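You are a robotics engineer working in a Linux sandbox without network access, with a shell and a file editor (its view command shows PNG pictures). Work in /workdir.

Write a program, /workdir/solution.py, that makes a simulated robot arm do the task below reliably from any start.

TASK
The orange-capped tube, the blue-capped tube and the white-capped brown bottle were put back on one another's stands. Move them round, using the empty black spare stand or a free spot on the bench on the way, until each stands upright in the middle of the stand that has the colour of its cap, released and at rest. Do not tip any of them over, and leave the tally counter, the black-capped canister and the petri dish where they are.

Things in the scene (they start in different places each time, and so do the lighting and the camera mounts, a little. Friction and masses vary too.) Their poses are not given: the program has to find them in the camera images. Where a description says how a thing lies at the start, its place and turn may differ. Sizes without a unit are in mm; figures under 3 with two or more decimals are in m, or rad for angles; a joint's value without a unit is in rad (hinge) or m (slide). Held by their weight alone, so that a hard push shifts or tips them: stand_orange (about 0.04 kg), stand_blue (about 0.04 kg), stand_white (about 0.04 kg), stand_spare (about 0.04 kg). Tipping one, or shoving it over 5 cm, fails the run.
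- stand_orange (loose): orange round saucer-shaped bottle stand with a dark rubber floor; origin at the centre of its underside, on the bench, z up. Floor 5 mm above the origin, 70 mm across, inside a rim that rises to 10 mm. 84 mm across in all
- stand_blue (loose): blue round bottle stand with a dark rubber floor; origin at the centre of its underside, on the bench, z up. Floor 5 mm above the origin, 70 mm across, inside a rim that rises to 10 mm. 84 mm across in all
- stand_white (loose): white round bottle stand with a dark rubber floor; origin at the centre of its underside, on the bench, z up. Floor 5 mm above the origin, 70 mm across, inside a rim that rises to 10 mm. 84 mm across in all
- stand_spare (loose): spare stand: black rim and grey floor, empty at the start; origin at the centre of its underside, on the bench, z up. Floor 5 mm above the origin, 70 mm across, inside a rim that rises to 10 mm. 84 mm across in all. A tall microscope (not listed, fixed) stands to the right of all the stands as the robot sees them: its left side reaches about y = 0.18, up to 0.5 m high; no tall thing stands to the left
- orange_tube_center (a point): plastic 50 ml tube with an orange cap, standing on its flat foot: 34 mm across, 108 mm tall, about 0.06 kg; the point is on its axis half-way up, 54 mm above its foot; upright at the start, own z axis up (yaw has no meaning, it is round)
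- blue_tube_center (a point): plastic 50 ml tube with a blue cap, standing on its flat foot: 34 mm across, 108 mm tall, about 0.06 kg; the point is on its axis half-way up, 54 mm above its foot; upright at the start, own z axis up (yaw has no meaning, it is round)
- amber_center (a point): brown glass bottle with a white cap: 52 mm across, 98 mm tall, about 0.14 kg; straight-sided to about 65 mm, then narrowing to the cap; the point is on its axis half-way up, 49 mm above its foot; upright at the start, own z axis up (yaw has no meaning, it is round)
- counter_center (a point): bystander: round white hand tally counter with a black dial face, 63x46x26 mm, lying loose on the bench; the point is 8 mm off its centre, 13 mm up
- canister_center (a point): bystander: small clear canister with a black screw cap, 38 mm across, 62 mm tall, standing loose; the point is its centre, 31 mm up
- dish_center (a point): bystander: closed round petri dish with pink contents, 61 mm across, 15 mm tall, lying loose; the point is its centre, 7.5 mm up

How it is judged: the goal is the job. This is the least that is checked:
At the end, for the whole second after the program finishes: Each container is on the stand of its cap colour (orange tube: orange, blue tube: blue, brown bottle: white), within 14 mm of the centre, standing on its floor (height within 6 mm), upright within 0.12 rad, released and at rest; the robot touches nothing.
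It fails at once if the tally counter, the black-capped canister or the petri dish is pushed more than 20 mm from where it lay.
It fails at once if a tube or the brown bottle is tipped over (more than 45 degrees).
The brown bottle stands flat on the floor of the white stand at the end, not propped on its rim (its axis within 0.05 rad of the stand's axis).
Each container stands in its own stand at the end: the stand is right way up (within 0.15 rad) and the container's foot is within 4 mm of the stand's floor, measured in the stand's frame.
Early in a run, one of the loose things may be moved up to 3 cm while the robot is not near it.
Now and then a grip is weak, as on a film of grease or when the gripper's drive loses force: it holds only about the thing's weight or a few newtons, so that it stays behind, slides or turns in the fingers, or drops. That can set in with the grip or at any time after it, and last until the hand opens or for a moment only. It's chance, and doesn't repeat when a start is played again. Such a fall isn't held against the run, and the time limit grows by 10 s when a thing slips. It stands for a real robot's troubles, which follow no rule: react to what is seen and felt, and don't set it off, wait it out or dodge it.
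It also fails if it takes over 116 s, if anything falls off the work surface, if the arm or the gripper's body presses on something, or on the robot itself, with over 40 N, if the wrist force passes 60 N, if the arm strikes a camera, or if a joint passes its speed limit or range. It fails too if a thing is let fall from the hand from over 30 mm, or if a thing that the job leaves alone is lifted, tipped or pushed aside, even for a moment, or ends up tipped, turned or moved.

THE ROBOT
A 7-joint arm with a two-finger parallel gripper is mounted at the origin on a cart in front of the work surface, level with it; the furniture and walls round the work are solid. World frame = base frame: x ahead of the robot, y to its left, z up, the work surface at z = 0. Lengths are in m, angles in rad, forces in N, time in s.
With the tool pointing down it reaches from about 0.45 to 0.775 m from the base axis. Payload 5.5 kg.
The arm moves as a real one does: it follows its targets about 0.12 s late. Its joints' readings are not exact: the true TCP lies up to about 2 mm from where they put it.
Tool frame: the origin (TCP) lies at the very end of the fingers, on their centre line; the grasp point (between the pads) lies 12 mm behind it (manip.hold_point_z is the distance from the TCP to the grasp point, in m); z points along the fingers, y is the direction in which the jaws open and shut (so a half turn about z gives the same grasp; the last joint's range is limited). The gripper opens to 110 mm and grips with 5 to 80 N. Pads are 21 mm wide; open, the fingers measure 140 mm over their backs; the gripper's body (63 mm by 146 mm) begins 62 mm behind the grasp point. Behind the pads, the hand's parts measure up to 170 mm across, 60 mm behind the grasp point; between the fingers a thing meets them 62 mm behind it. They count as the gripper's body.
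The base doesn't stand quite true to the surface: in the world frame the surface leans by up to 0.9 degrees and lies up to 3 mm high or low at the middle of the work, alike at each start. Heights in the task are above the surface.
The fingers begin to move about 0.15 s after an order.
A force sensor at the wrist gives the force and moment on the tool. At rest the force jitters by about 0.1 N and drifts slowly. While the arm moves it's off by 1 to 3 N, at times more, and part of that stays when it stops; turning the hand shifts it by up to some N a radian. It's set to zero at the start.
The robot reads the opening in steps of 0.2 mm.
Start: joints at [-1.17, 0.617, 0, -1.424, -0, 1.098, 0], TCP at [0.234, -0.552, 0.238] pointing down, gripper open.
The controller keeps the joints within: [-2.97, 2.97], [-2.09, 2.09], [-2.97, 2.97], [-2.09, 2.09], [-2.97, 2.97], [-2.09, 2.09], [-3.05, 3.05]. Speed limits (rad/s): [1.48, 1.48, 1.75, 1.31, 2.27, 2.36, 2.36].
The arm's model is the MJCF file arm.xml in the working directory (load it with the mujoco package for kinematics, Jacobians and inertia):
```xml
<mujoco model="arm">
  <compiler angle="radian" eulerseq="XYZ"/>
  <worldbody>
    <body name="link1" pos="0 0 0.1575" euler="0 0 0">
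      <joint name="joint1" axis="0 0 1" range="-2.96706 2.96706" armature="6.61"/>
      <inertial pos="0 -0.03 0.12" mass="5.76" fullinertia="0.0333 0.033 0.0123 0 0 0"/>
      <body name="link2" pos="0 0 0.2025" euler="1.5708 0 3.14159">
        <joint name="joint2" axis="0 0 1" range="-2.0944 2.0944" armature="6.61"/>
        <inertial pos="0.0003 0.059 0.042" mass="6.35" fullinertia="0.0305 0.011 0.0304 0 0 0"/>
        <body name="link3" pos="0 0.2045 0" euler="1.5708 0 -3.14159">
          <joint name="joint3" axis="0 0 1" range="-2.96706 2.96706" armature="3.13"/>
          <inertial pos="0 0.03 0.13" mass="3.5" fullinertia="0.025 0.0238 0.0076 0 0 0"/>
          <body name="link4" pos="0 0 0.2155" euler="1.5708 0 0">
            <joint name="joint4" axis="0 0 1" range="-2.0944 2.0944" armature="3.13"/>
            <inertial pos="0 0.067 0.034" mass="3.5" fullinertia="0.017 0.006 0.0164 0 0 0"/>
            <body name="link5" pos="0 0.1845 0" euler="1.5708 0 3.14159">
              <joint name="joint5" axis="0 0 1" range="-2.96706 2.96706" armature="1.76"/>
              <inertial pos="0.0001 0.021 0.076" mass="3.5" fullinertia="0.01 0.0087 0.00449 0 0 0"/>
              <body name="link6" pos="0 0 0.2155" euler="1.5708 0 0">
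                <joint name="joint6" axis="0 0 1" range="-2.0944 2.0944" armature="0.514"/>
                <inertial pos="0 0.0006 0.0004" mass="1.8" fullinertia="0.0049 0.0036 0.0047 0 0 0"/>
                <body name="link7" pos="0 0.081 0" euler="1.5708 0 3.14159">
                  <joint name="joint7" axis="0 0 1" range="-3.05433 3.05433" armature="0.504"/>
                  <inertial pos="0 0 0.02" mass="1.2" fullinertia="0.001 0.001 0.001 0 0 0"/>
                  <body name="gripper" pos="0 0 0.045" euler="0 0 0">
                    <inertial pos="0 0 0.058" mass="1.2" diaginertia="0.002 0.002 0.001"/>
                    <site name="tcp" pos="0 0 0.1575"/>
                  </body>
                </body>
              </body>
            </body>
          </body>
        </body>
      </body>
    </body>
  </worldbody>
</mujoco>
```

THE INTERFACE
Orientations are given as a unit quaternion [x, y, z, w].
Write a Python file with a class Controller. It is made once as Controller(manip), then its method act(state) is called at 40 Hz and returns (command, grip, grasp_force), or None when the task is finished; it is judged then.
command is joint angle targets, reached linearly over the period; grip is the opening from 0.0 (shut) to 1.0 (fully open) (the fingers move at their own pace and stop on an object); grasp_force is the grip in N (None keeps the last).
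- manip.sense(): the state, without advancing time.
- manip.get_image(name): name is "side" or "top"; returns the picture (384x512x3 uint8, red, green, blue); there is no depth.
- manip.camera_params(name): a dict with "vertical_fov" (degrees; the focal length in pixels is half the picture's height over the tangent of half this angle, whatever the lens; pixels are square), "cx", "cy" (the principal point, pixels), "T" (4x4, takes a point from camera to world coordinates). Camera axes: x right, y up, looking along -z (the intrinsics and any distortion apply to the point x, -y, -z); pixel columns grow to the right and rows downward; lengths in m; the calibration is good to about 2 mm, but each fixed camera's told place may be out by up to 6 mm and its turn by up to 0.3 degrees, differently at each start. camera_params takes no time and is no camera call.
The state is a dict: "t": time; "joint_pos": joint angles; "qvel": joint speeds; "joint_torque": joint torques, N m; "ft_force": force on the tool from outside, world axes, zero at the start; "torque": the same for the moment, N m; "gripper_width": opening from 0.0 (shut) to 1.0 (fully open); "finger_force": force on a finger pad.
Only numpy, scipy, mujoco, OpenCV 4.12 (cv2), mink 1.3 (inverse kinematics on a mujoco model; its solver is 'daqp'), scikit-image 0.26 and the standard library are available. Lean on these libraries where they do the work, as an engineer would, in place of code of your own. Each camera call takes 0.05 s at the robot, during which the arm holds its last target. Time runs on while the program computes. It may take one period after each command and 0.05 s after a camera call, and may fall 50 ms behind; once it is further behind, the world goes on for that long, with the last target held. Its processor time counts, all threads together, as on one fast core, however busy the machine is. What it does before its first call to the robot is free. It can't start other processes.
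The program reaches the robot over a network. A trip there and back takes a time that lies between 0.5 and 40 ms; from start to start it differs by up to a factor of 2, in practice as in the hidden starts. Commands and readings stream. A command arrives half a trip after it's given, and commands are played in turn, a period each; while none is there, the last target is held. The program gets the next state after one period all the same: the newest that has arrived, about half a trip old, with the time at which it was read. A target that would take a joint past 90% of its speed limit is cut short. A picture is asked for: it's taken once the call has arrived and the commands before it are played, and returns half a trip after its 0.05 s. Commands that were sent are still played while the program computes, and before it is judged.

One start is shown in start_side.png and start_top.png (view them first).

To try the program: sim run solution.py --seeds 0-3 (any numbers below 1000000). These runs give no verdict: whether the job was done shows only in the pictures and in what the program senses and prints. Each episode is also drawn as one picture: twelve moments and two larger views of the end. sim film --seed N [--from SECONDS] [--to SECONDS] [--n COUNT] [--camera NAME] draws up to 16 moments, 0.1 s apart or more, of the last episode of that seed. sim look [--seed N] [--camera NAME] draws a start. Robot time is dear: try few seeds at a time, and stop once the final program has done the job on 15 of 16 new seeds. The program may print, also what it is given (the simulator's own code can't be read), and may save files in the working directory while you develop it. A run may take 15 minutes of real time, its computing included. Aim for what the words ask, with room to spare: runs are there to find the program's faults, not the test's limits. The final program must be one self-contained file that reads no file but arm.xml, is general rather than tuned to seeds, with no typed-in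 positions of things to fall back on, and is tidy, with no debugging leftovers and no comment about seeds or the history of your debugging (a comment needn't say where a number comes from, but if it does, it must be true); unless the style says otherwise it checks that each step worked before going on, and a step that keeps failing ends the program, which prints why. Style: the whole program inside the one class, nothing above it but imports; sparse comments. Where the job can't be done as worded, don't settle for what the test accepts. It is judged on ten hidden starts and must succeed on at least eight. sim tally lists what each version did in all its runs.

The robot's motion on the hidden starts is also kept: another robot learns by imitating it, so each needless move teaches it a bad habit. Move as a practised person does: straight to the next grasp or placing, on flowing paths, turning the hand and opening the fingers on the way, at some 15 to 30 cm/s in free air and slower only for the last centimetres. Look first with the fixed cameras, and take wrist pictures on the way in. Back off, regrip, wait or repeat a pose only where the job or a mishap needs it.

View /workdir/start_side.png

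View /workdir/start_top.png

```bash
cd /workdir; ls -la; sim --help; sim run --help; sim look --help; nproc
```

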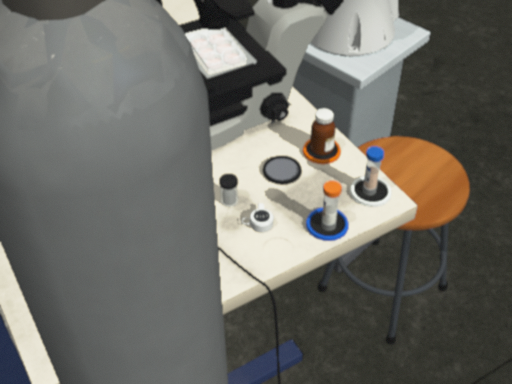

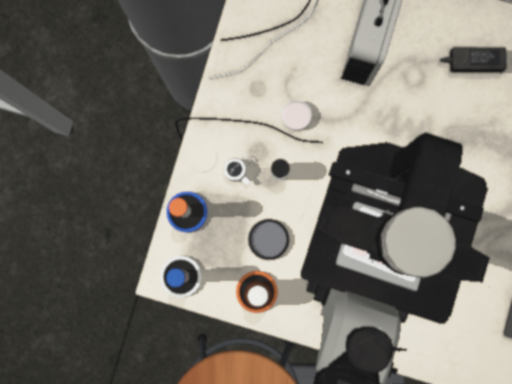

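```text
total 496
drwxr-xr-x  3 agent agent   4096 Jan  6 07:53 .
drwxr-xr-x 23 root  root    4096 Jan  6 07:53 ..
-rw-r--r--  1 agent agent   2241 Jan  1  1970 arm.xml
drwxr-xr-x  2 agent agent   4096 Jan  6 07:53 pics
-rw-r--r--  1 agent agent 268176 Jan  1  1970 start_side.png
-rw-r--r--  1 agent agent 220311 Jan  1  1970 start_top.png
usage: sim [-h] {run,look,film,tally} ...

positional arguments:
  {run,look,film,tally}

options:
  -h, --help            show this help message and exit
usage: sim run [-h] [--seeds SEEDS] [--film] program

positional arguments:
  program

options:
  -h, --help     show this help message and exit
  --seeds SEEDS
  --film
usage: sim look [-h] [--seed SEED] [--camera CAMERA]

options:
  -h, --help       show this help message and exit
  --seed SEED
  --camera CAMERA
4
```

```bash
cd /workdir; ls pics; sim film --help; for s in 0 1 2; do sim look --seed $s; done; ls pics; sim tally
```

```text
usage: sim film [-h] [--seed SEED] [--from START] [--to STOP] [--n N]
                [--camera CAMERA]

options:
  -h, --help       show this help message and exit
  --seed SEED
  --from START
  --to STOP
  --n N
  --camera CAMERA
picture: /workdir/pics/look_1.png
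picture: /workdir/pics/look_2.png
picture: /workdir/pics/look_3.png
look_1.png
look_2.png
look_3.png
no runs yet
```

View /workdir/pics/look_1.png

View /workdir/pics/look_2.png

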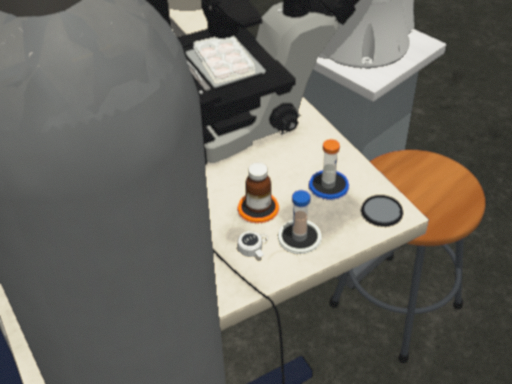

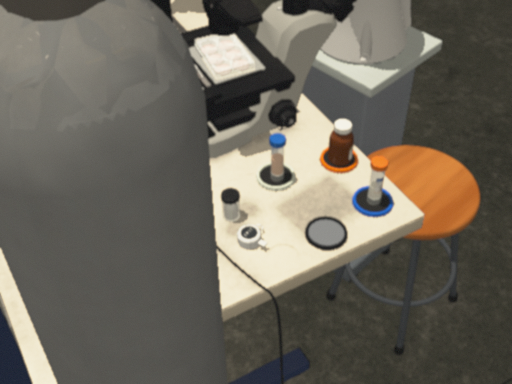

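```bash
cd /workdir; mkdir -p data; cat > cap.py <<'E'
import numpy as np, pickle, time, os
class Controller:
    def __init__(s, manip):
        s.m=manip
    def act(s, st):
        d={}
        for n in ('top','side'):
            d[n]=s.m.get_image(n); d[n+'_p']=s.m.camera_params(n)
        d['st']=st
        k=len(os.listdir('data'))
        pickle.dump(d,open('data/c%d_%d.pkl'%(k,time.time_ns()%100000),'wb'))
        np.set_printoptions(precision=4,suppress=True)
        print(d['top_p'],d['side_p'],st,s.m.hold_point_z,[a for a in dir(s.m) if a[0]!='_'])
        return None
E
time sim run cap.py --seeds 0-1; ls data pics
```

```text
seed 0: ran (1.46 s)
  peaks (forces smoothed over 0.04 s; joint_speed as a share of its limit): {'wrist_N': 0.03, 'joint_speed': 0.0}
  printed:
    {'vertical_fov': 31.34830882686252, 'cx': 250.63626507880045, 'cy': 194.79008049664682, 'T': array([[ 0.0026,  0.9917, -0.1288,  0.4573],
           [-1.    ,  0.0038,  0.0089,  0.2831],
           [ 0.0093,  0.1288,  0.9916,  1.3704],
           [ 0.    ,  0.    ,  0.    ,  1.    ]])} {'vertical_fov': 31.369967561501223, 'cx': 259.43087783854327, 'cy': 179.81542581416377, 'T': array([[-0.7142, -0.4953,  0.4945,  1.2586],
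           [ 0.6996, -0.483 ,  0.5266,  0.9362],
           [-0.0219,  0.7221,  0.6915,  0.9817],
           [ 0.    ,  0.    ,  0.    ,  1.    ]])} {'t': 0.0, 'joint_pos': array([-1.17  ,  0.6173,  0.    , -1.4244, -0.    ,  1.0983,  0.    ]), 'qvel': array([-0.0025, -0.0012, -0.0021, -0.0001,  0.0011,  0.0047,  0.0005]), 'joint_torque': array([ -0.4979, -60.6109,  -0.7533,  24.5501,  -0.6616,   0.032 ,
             0.0134]), 'ft_force': array([0., 0., 0.]), 'torque': array([-0.0015, -0.001 , -0.0022]), 'finger_force': 0.0, 'gripper_width': 1.0000361990950226} 0.0125 ['IKError', 'camera_params', 'get_image', 'hold_point_z', 'sense']
seed 1: ran (1.48 s)
  peaks (forces smoothed over 0.04 s; joint_speed as a share of its limit): {'wrist_N': 0.03, 'joint_speed': 0.0}
  printed:
    {'vertical_fov': 31.34830882686252, 'cx': 250.63626507880045, 'cy': 194.79008049664682, 'T': array([[-0.0193,  0.9944, -0.1044,  0.4572],
           [-0.9997, -0.018 ,  0.0139,  0.2724],
           [ 0.012 ,  0.1046,  0.9944,  1.366 ],
           [ 0.    ,  0.    ,  0.    ,  1.    ]])} {'vertical_fov': 31.369967561501223, 'cx': 259.43087783854327, 'cy': 179.81542581416377, 'T': array([[-0.7109, -0.5012,  0.4933,  1.2759],
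           [ 0.7029, -0.486 ,  0.5193,  0.9413],
           [-0.0206,  0.716 ,  0.6978,  1.0051],
           [ 0.    ,  0.    ,  0.    ,  1.    ]])} {'t': 0.0, 'joint_pos': array([-1.17  ,  0.6173,  0.    , -1.4244,  0.    ,  1.0983, -0.    ]), 'qvel': array([-0.0021, -0.0003,  0.0029,  0.0022,  0.0014,  0.0027,  0.0012]), 'joint_torque': array([ -0.496 , -60.5964,  -0.7464,  24.5674,  -0.6487,   0.0376,
             0.0132]), 'ft_force': array([0., 0., 0.]), 'torque': array([ 0.0022, -0.005 ,  0.0015]), 'finger_force': 0.0, 'gripper_width': 1.0000361990950226} 0.0125 ['IKError', 'camera_params', 'get_image', 'hold_point_z', 'sense']
2 run
data:
c0_73661.pkl
c1_90570.pkl

pics:
look_1.png
look_2.png
look_3.png

real	0m2.241s
user	0m0.018s
sys	0m0.013s
```

```bash
cd /workdir; sed -i '/print(d/d' cap.py; sim run cap.py --seeds 2-13 | grep -c ran; ls -tr data; cat > mont.py <<'E'
import pickle,glob,cv2,numpy as np,os
fs=sorted(glob.glob('data/c*.pkl'),key=os.path.getmtime)
D=[pickle.load(open(f,'rb')) for f in fs]
def rect(d,n,z=0.0,s=1000):
    p=d[n+'_p'];f=192/np.tan(np.radians(p['vertical_fov'])/2)
    X,Y=np.meshgrid(np.arange(.40,.85,1/s),np.arange(.55,.1,-1/s))
    P=np.stack([X,Y,X*0+z],-1);c=(P-p['T'][:3,3])@p['T'][:3,:3]
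    u=p['cx']+f*c[...,0]/-c[...,2];v=p['cy']-f*c[...,1]/-c[...,2]
    return cv2.remap(d[n],u.astype('f4'),v.astype('f4'),cv2.INTER_CUBIC)
if __name__=='__main__':
  for n in('top','side'):
    ims=[rect(d,n) for d in D[:12]]
    cv2.imwrite('pics/m_%s.png'%n,np.vstack([np.hstack(ims[i:i+4]) for i in(0,4,8)])[...,::-1])
E
python mont.py
```

View /workdir/pics/m_top.png

View /workdir/pics/m_side.png

```text
12
c0_73661.pkl
c1_90570.pkl
c2_24787.pkl
c3_48960.pkl
c4_27596.pkl
c5_36212.pkl
c6_4317.pkl
c7_2526.pkl
c8_55628.pkl
c9_19350.pkl
c10_21145.pkl
c11_7865.pkl
c12_1930.pkl
c13_73865.pkl
```

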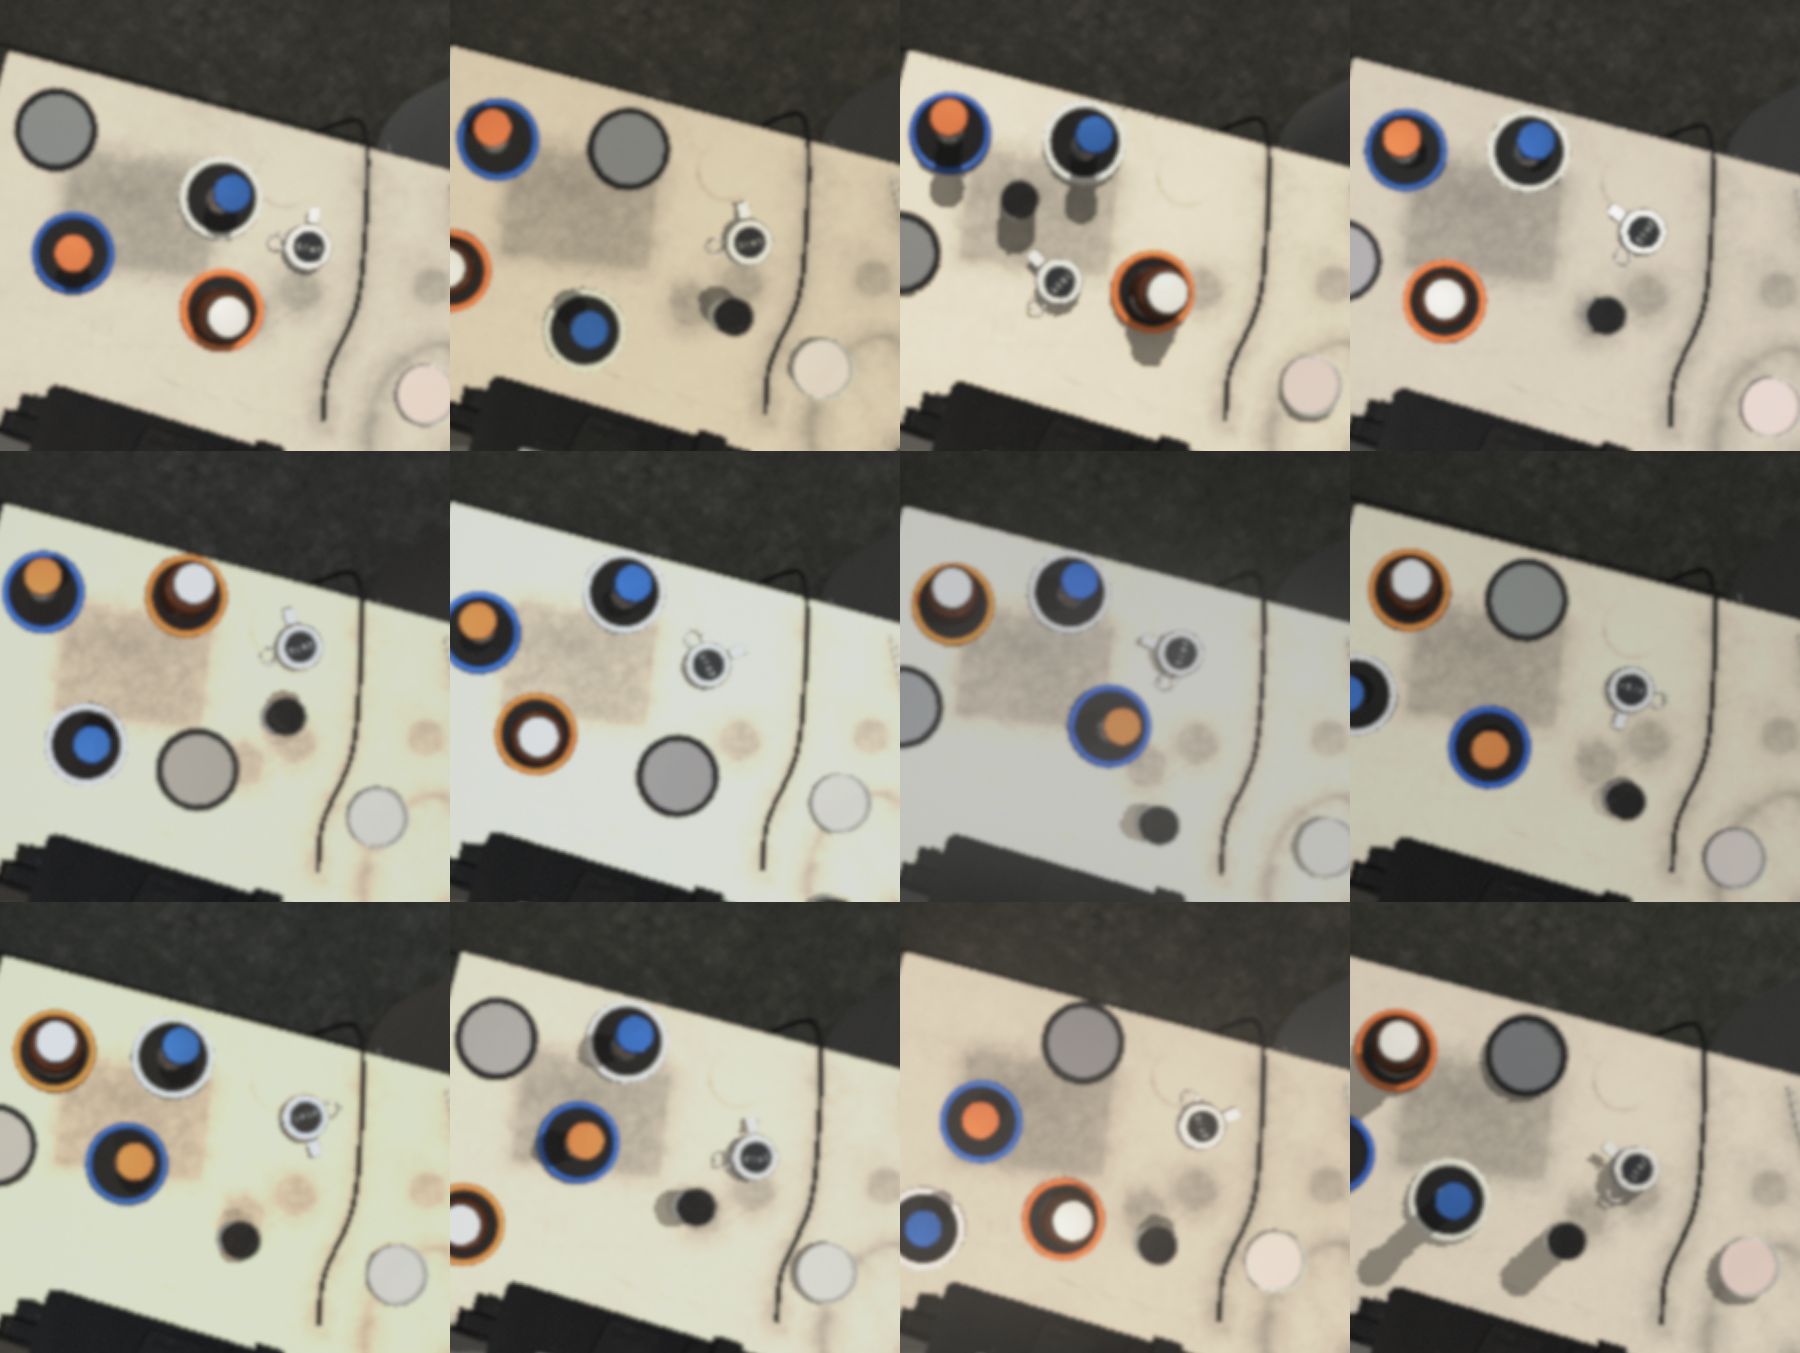

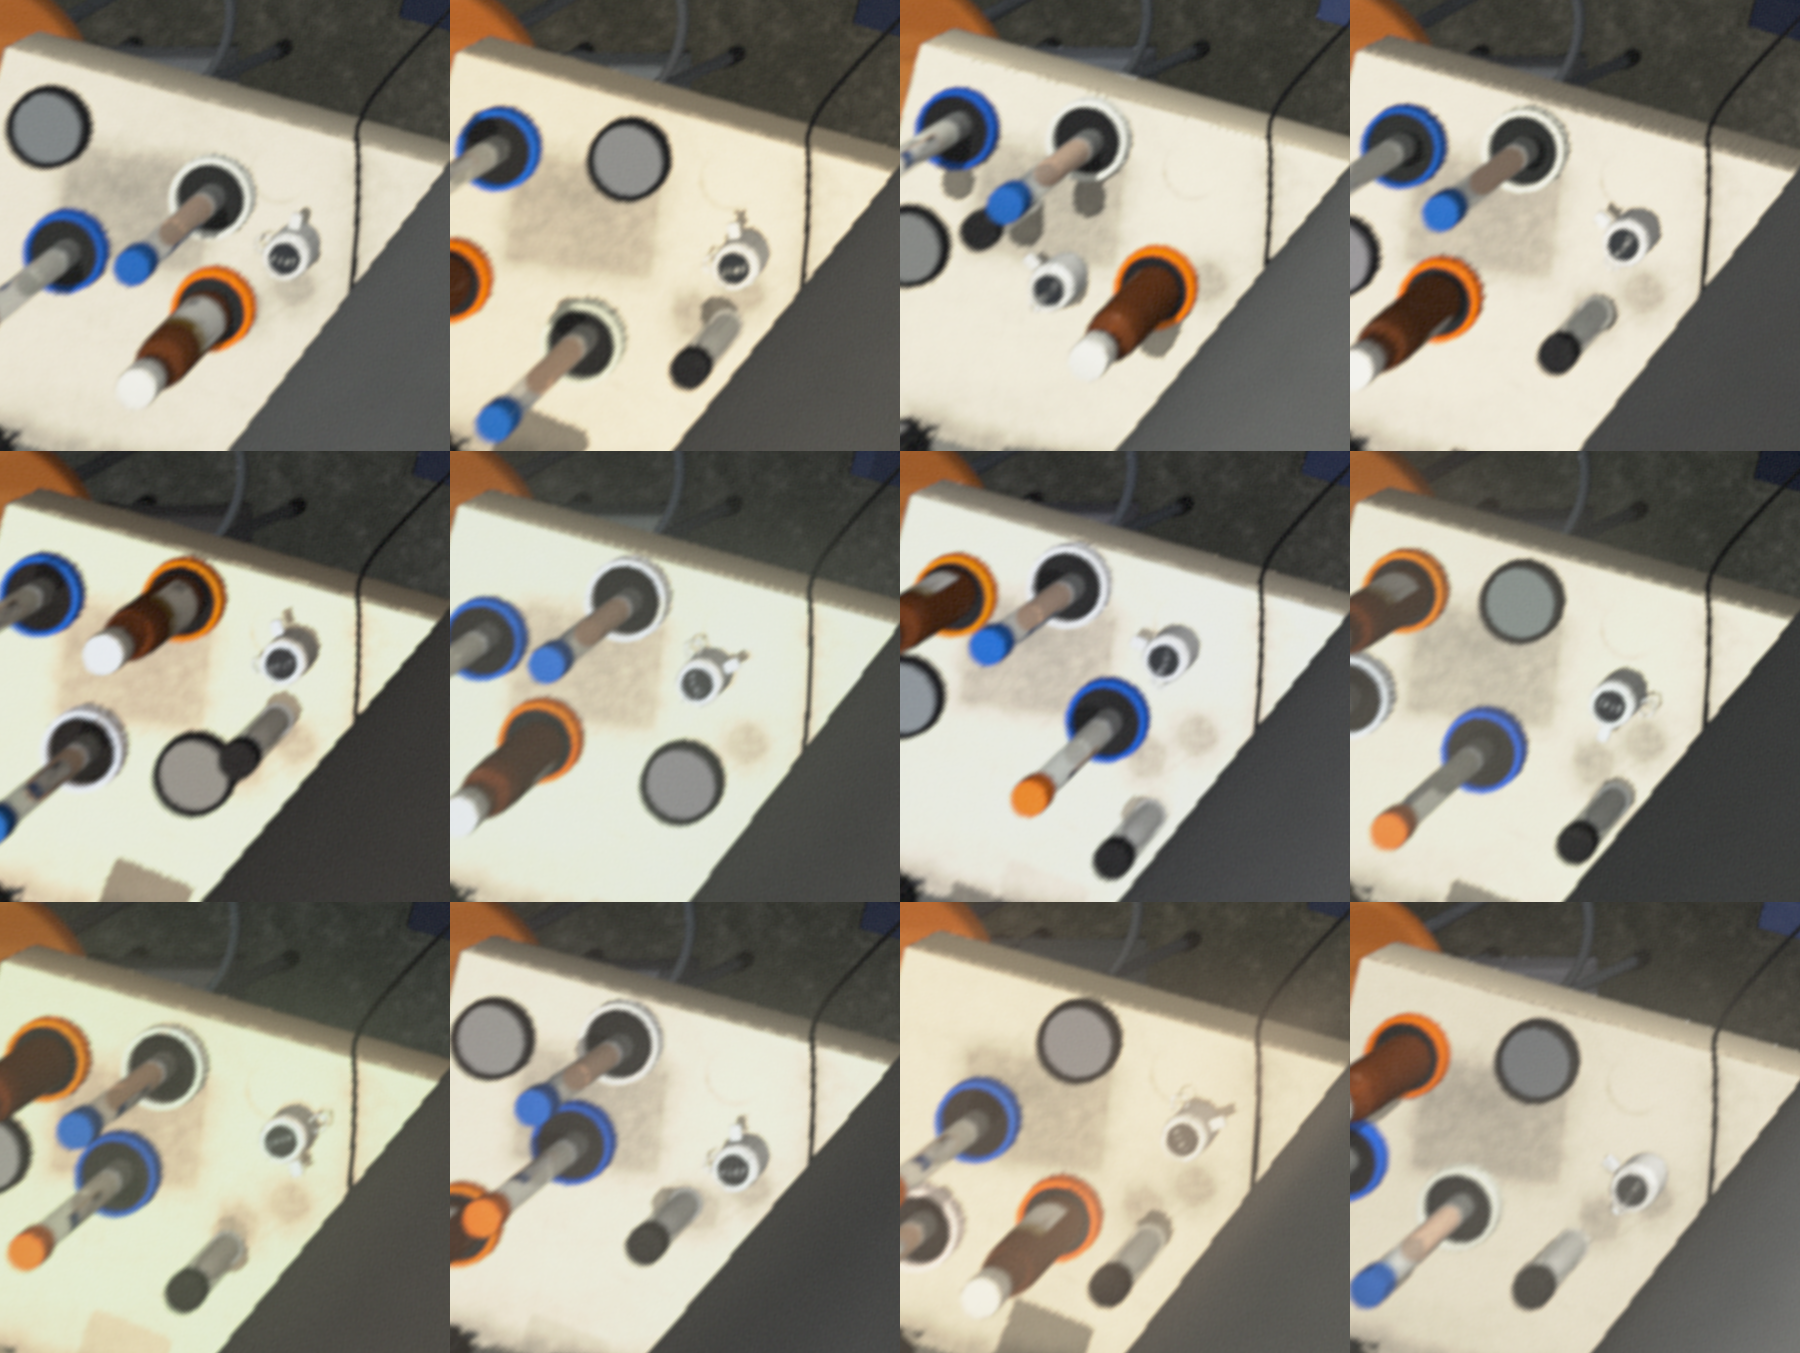

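```bash
cd /workdir; sim look --seed 0 --camera foo; sim film --seed 0 --n 2; ls pics; python -c "
from mont import *
cv2.imwrite('pics/raw.png',cv2.resize(np.vstack([np.hstack([D[i]['top'],D[i]['side']]) for i in (0,10)]),None,fx=1.8,fy=1.8,interpolation=cv2.INTER_CUBIC)[...,::-1])"
```

View /workdir/pics/raw.png

```text
picture: /workdir/pics/part_0_0.png
look_1.png
look_2.png
look_3.png
m_side.png
m_top.png
part_0_0.png
refused: cameras: side, top
```

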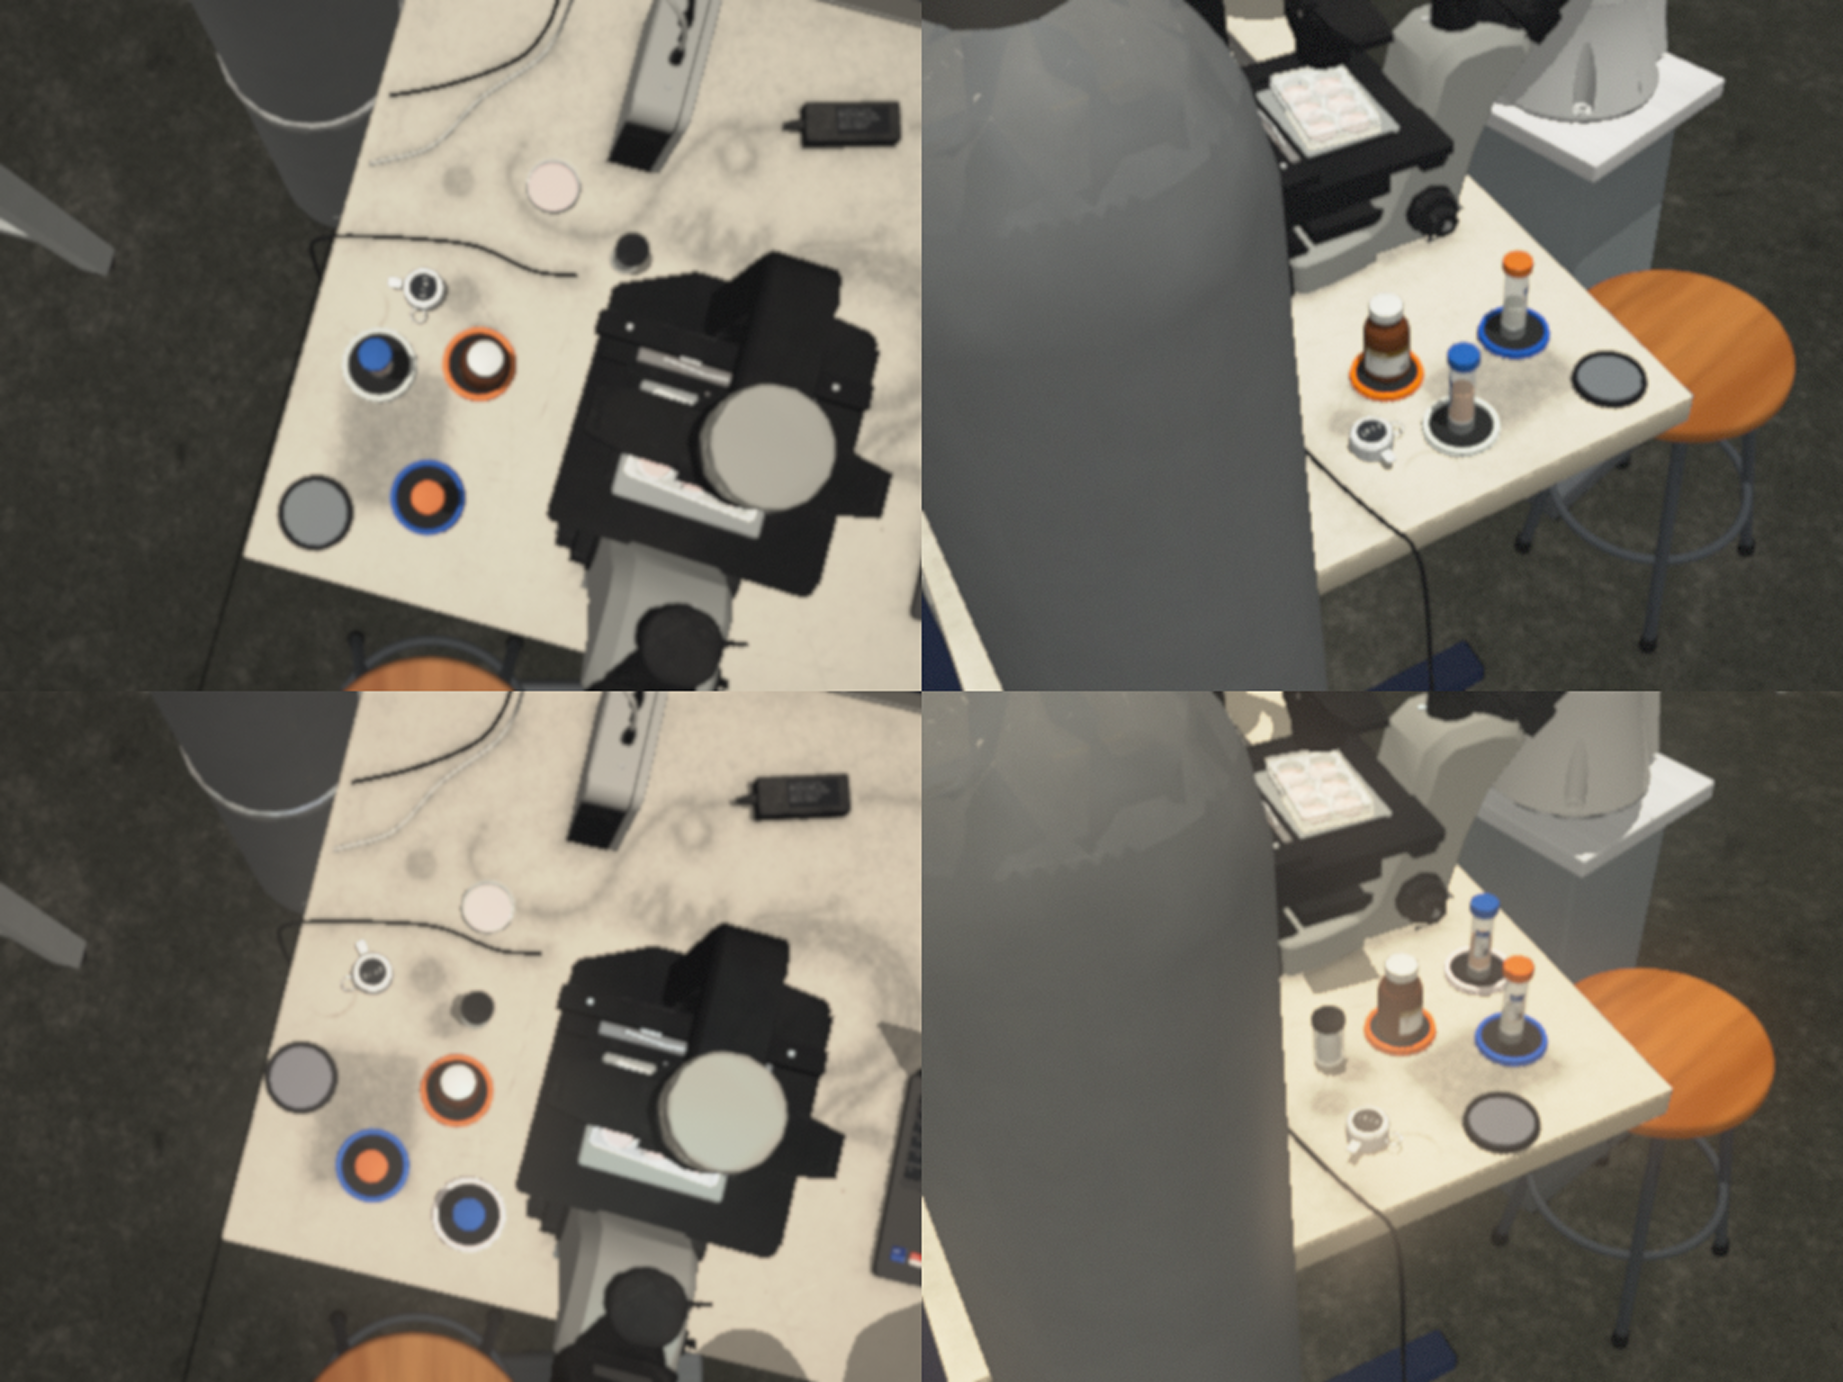

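View /workdir/pics/part_0_0.png

```bash
cd /workdir; sim film --seed 0 --n 1 --camera foo; sim run cap.py --seeds 14 --film; ls pics
```

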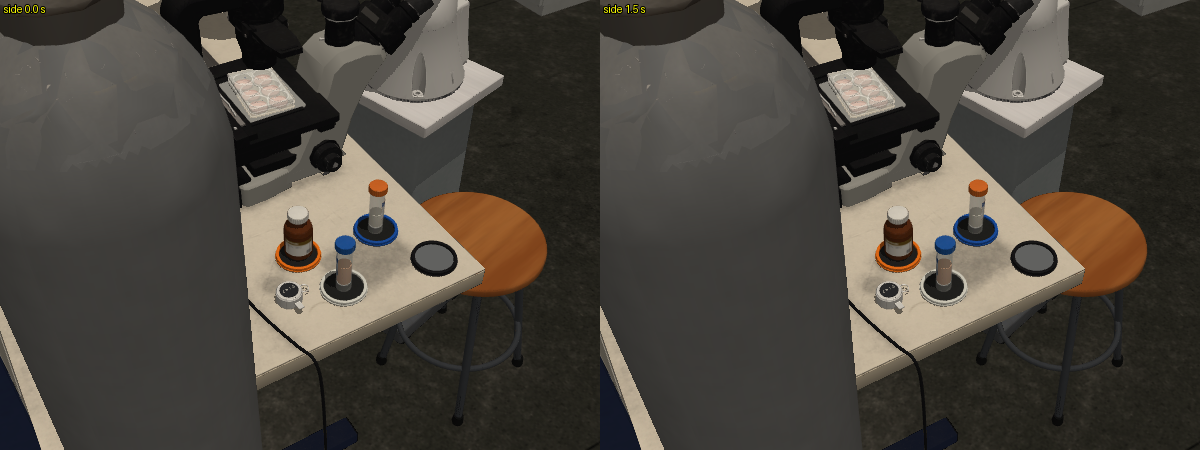

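```text
seed 14: ran (1.47 s)
  peaks (forces smoothed over 0.04 s; joint_speed as a share of its limit): {'wrist_N': 0.03, 'joint_speed': 0.0}
1 run
look_1.png
look_2.png
look_3.png
m_side.png
m_top.png
part_0_0.png
raw.png
refused: cameras: side, top
```

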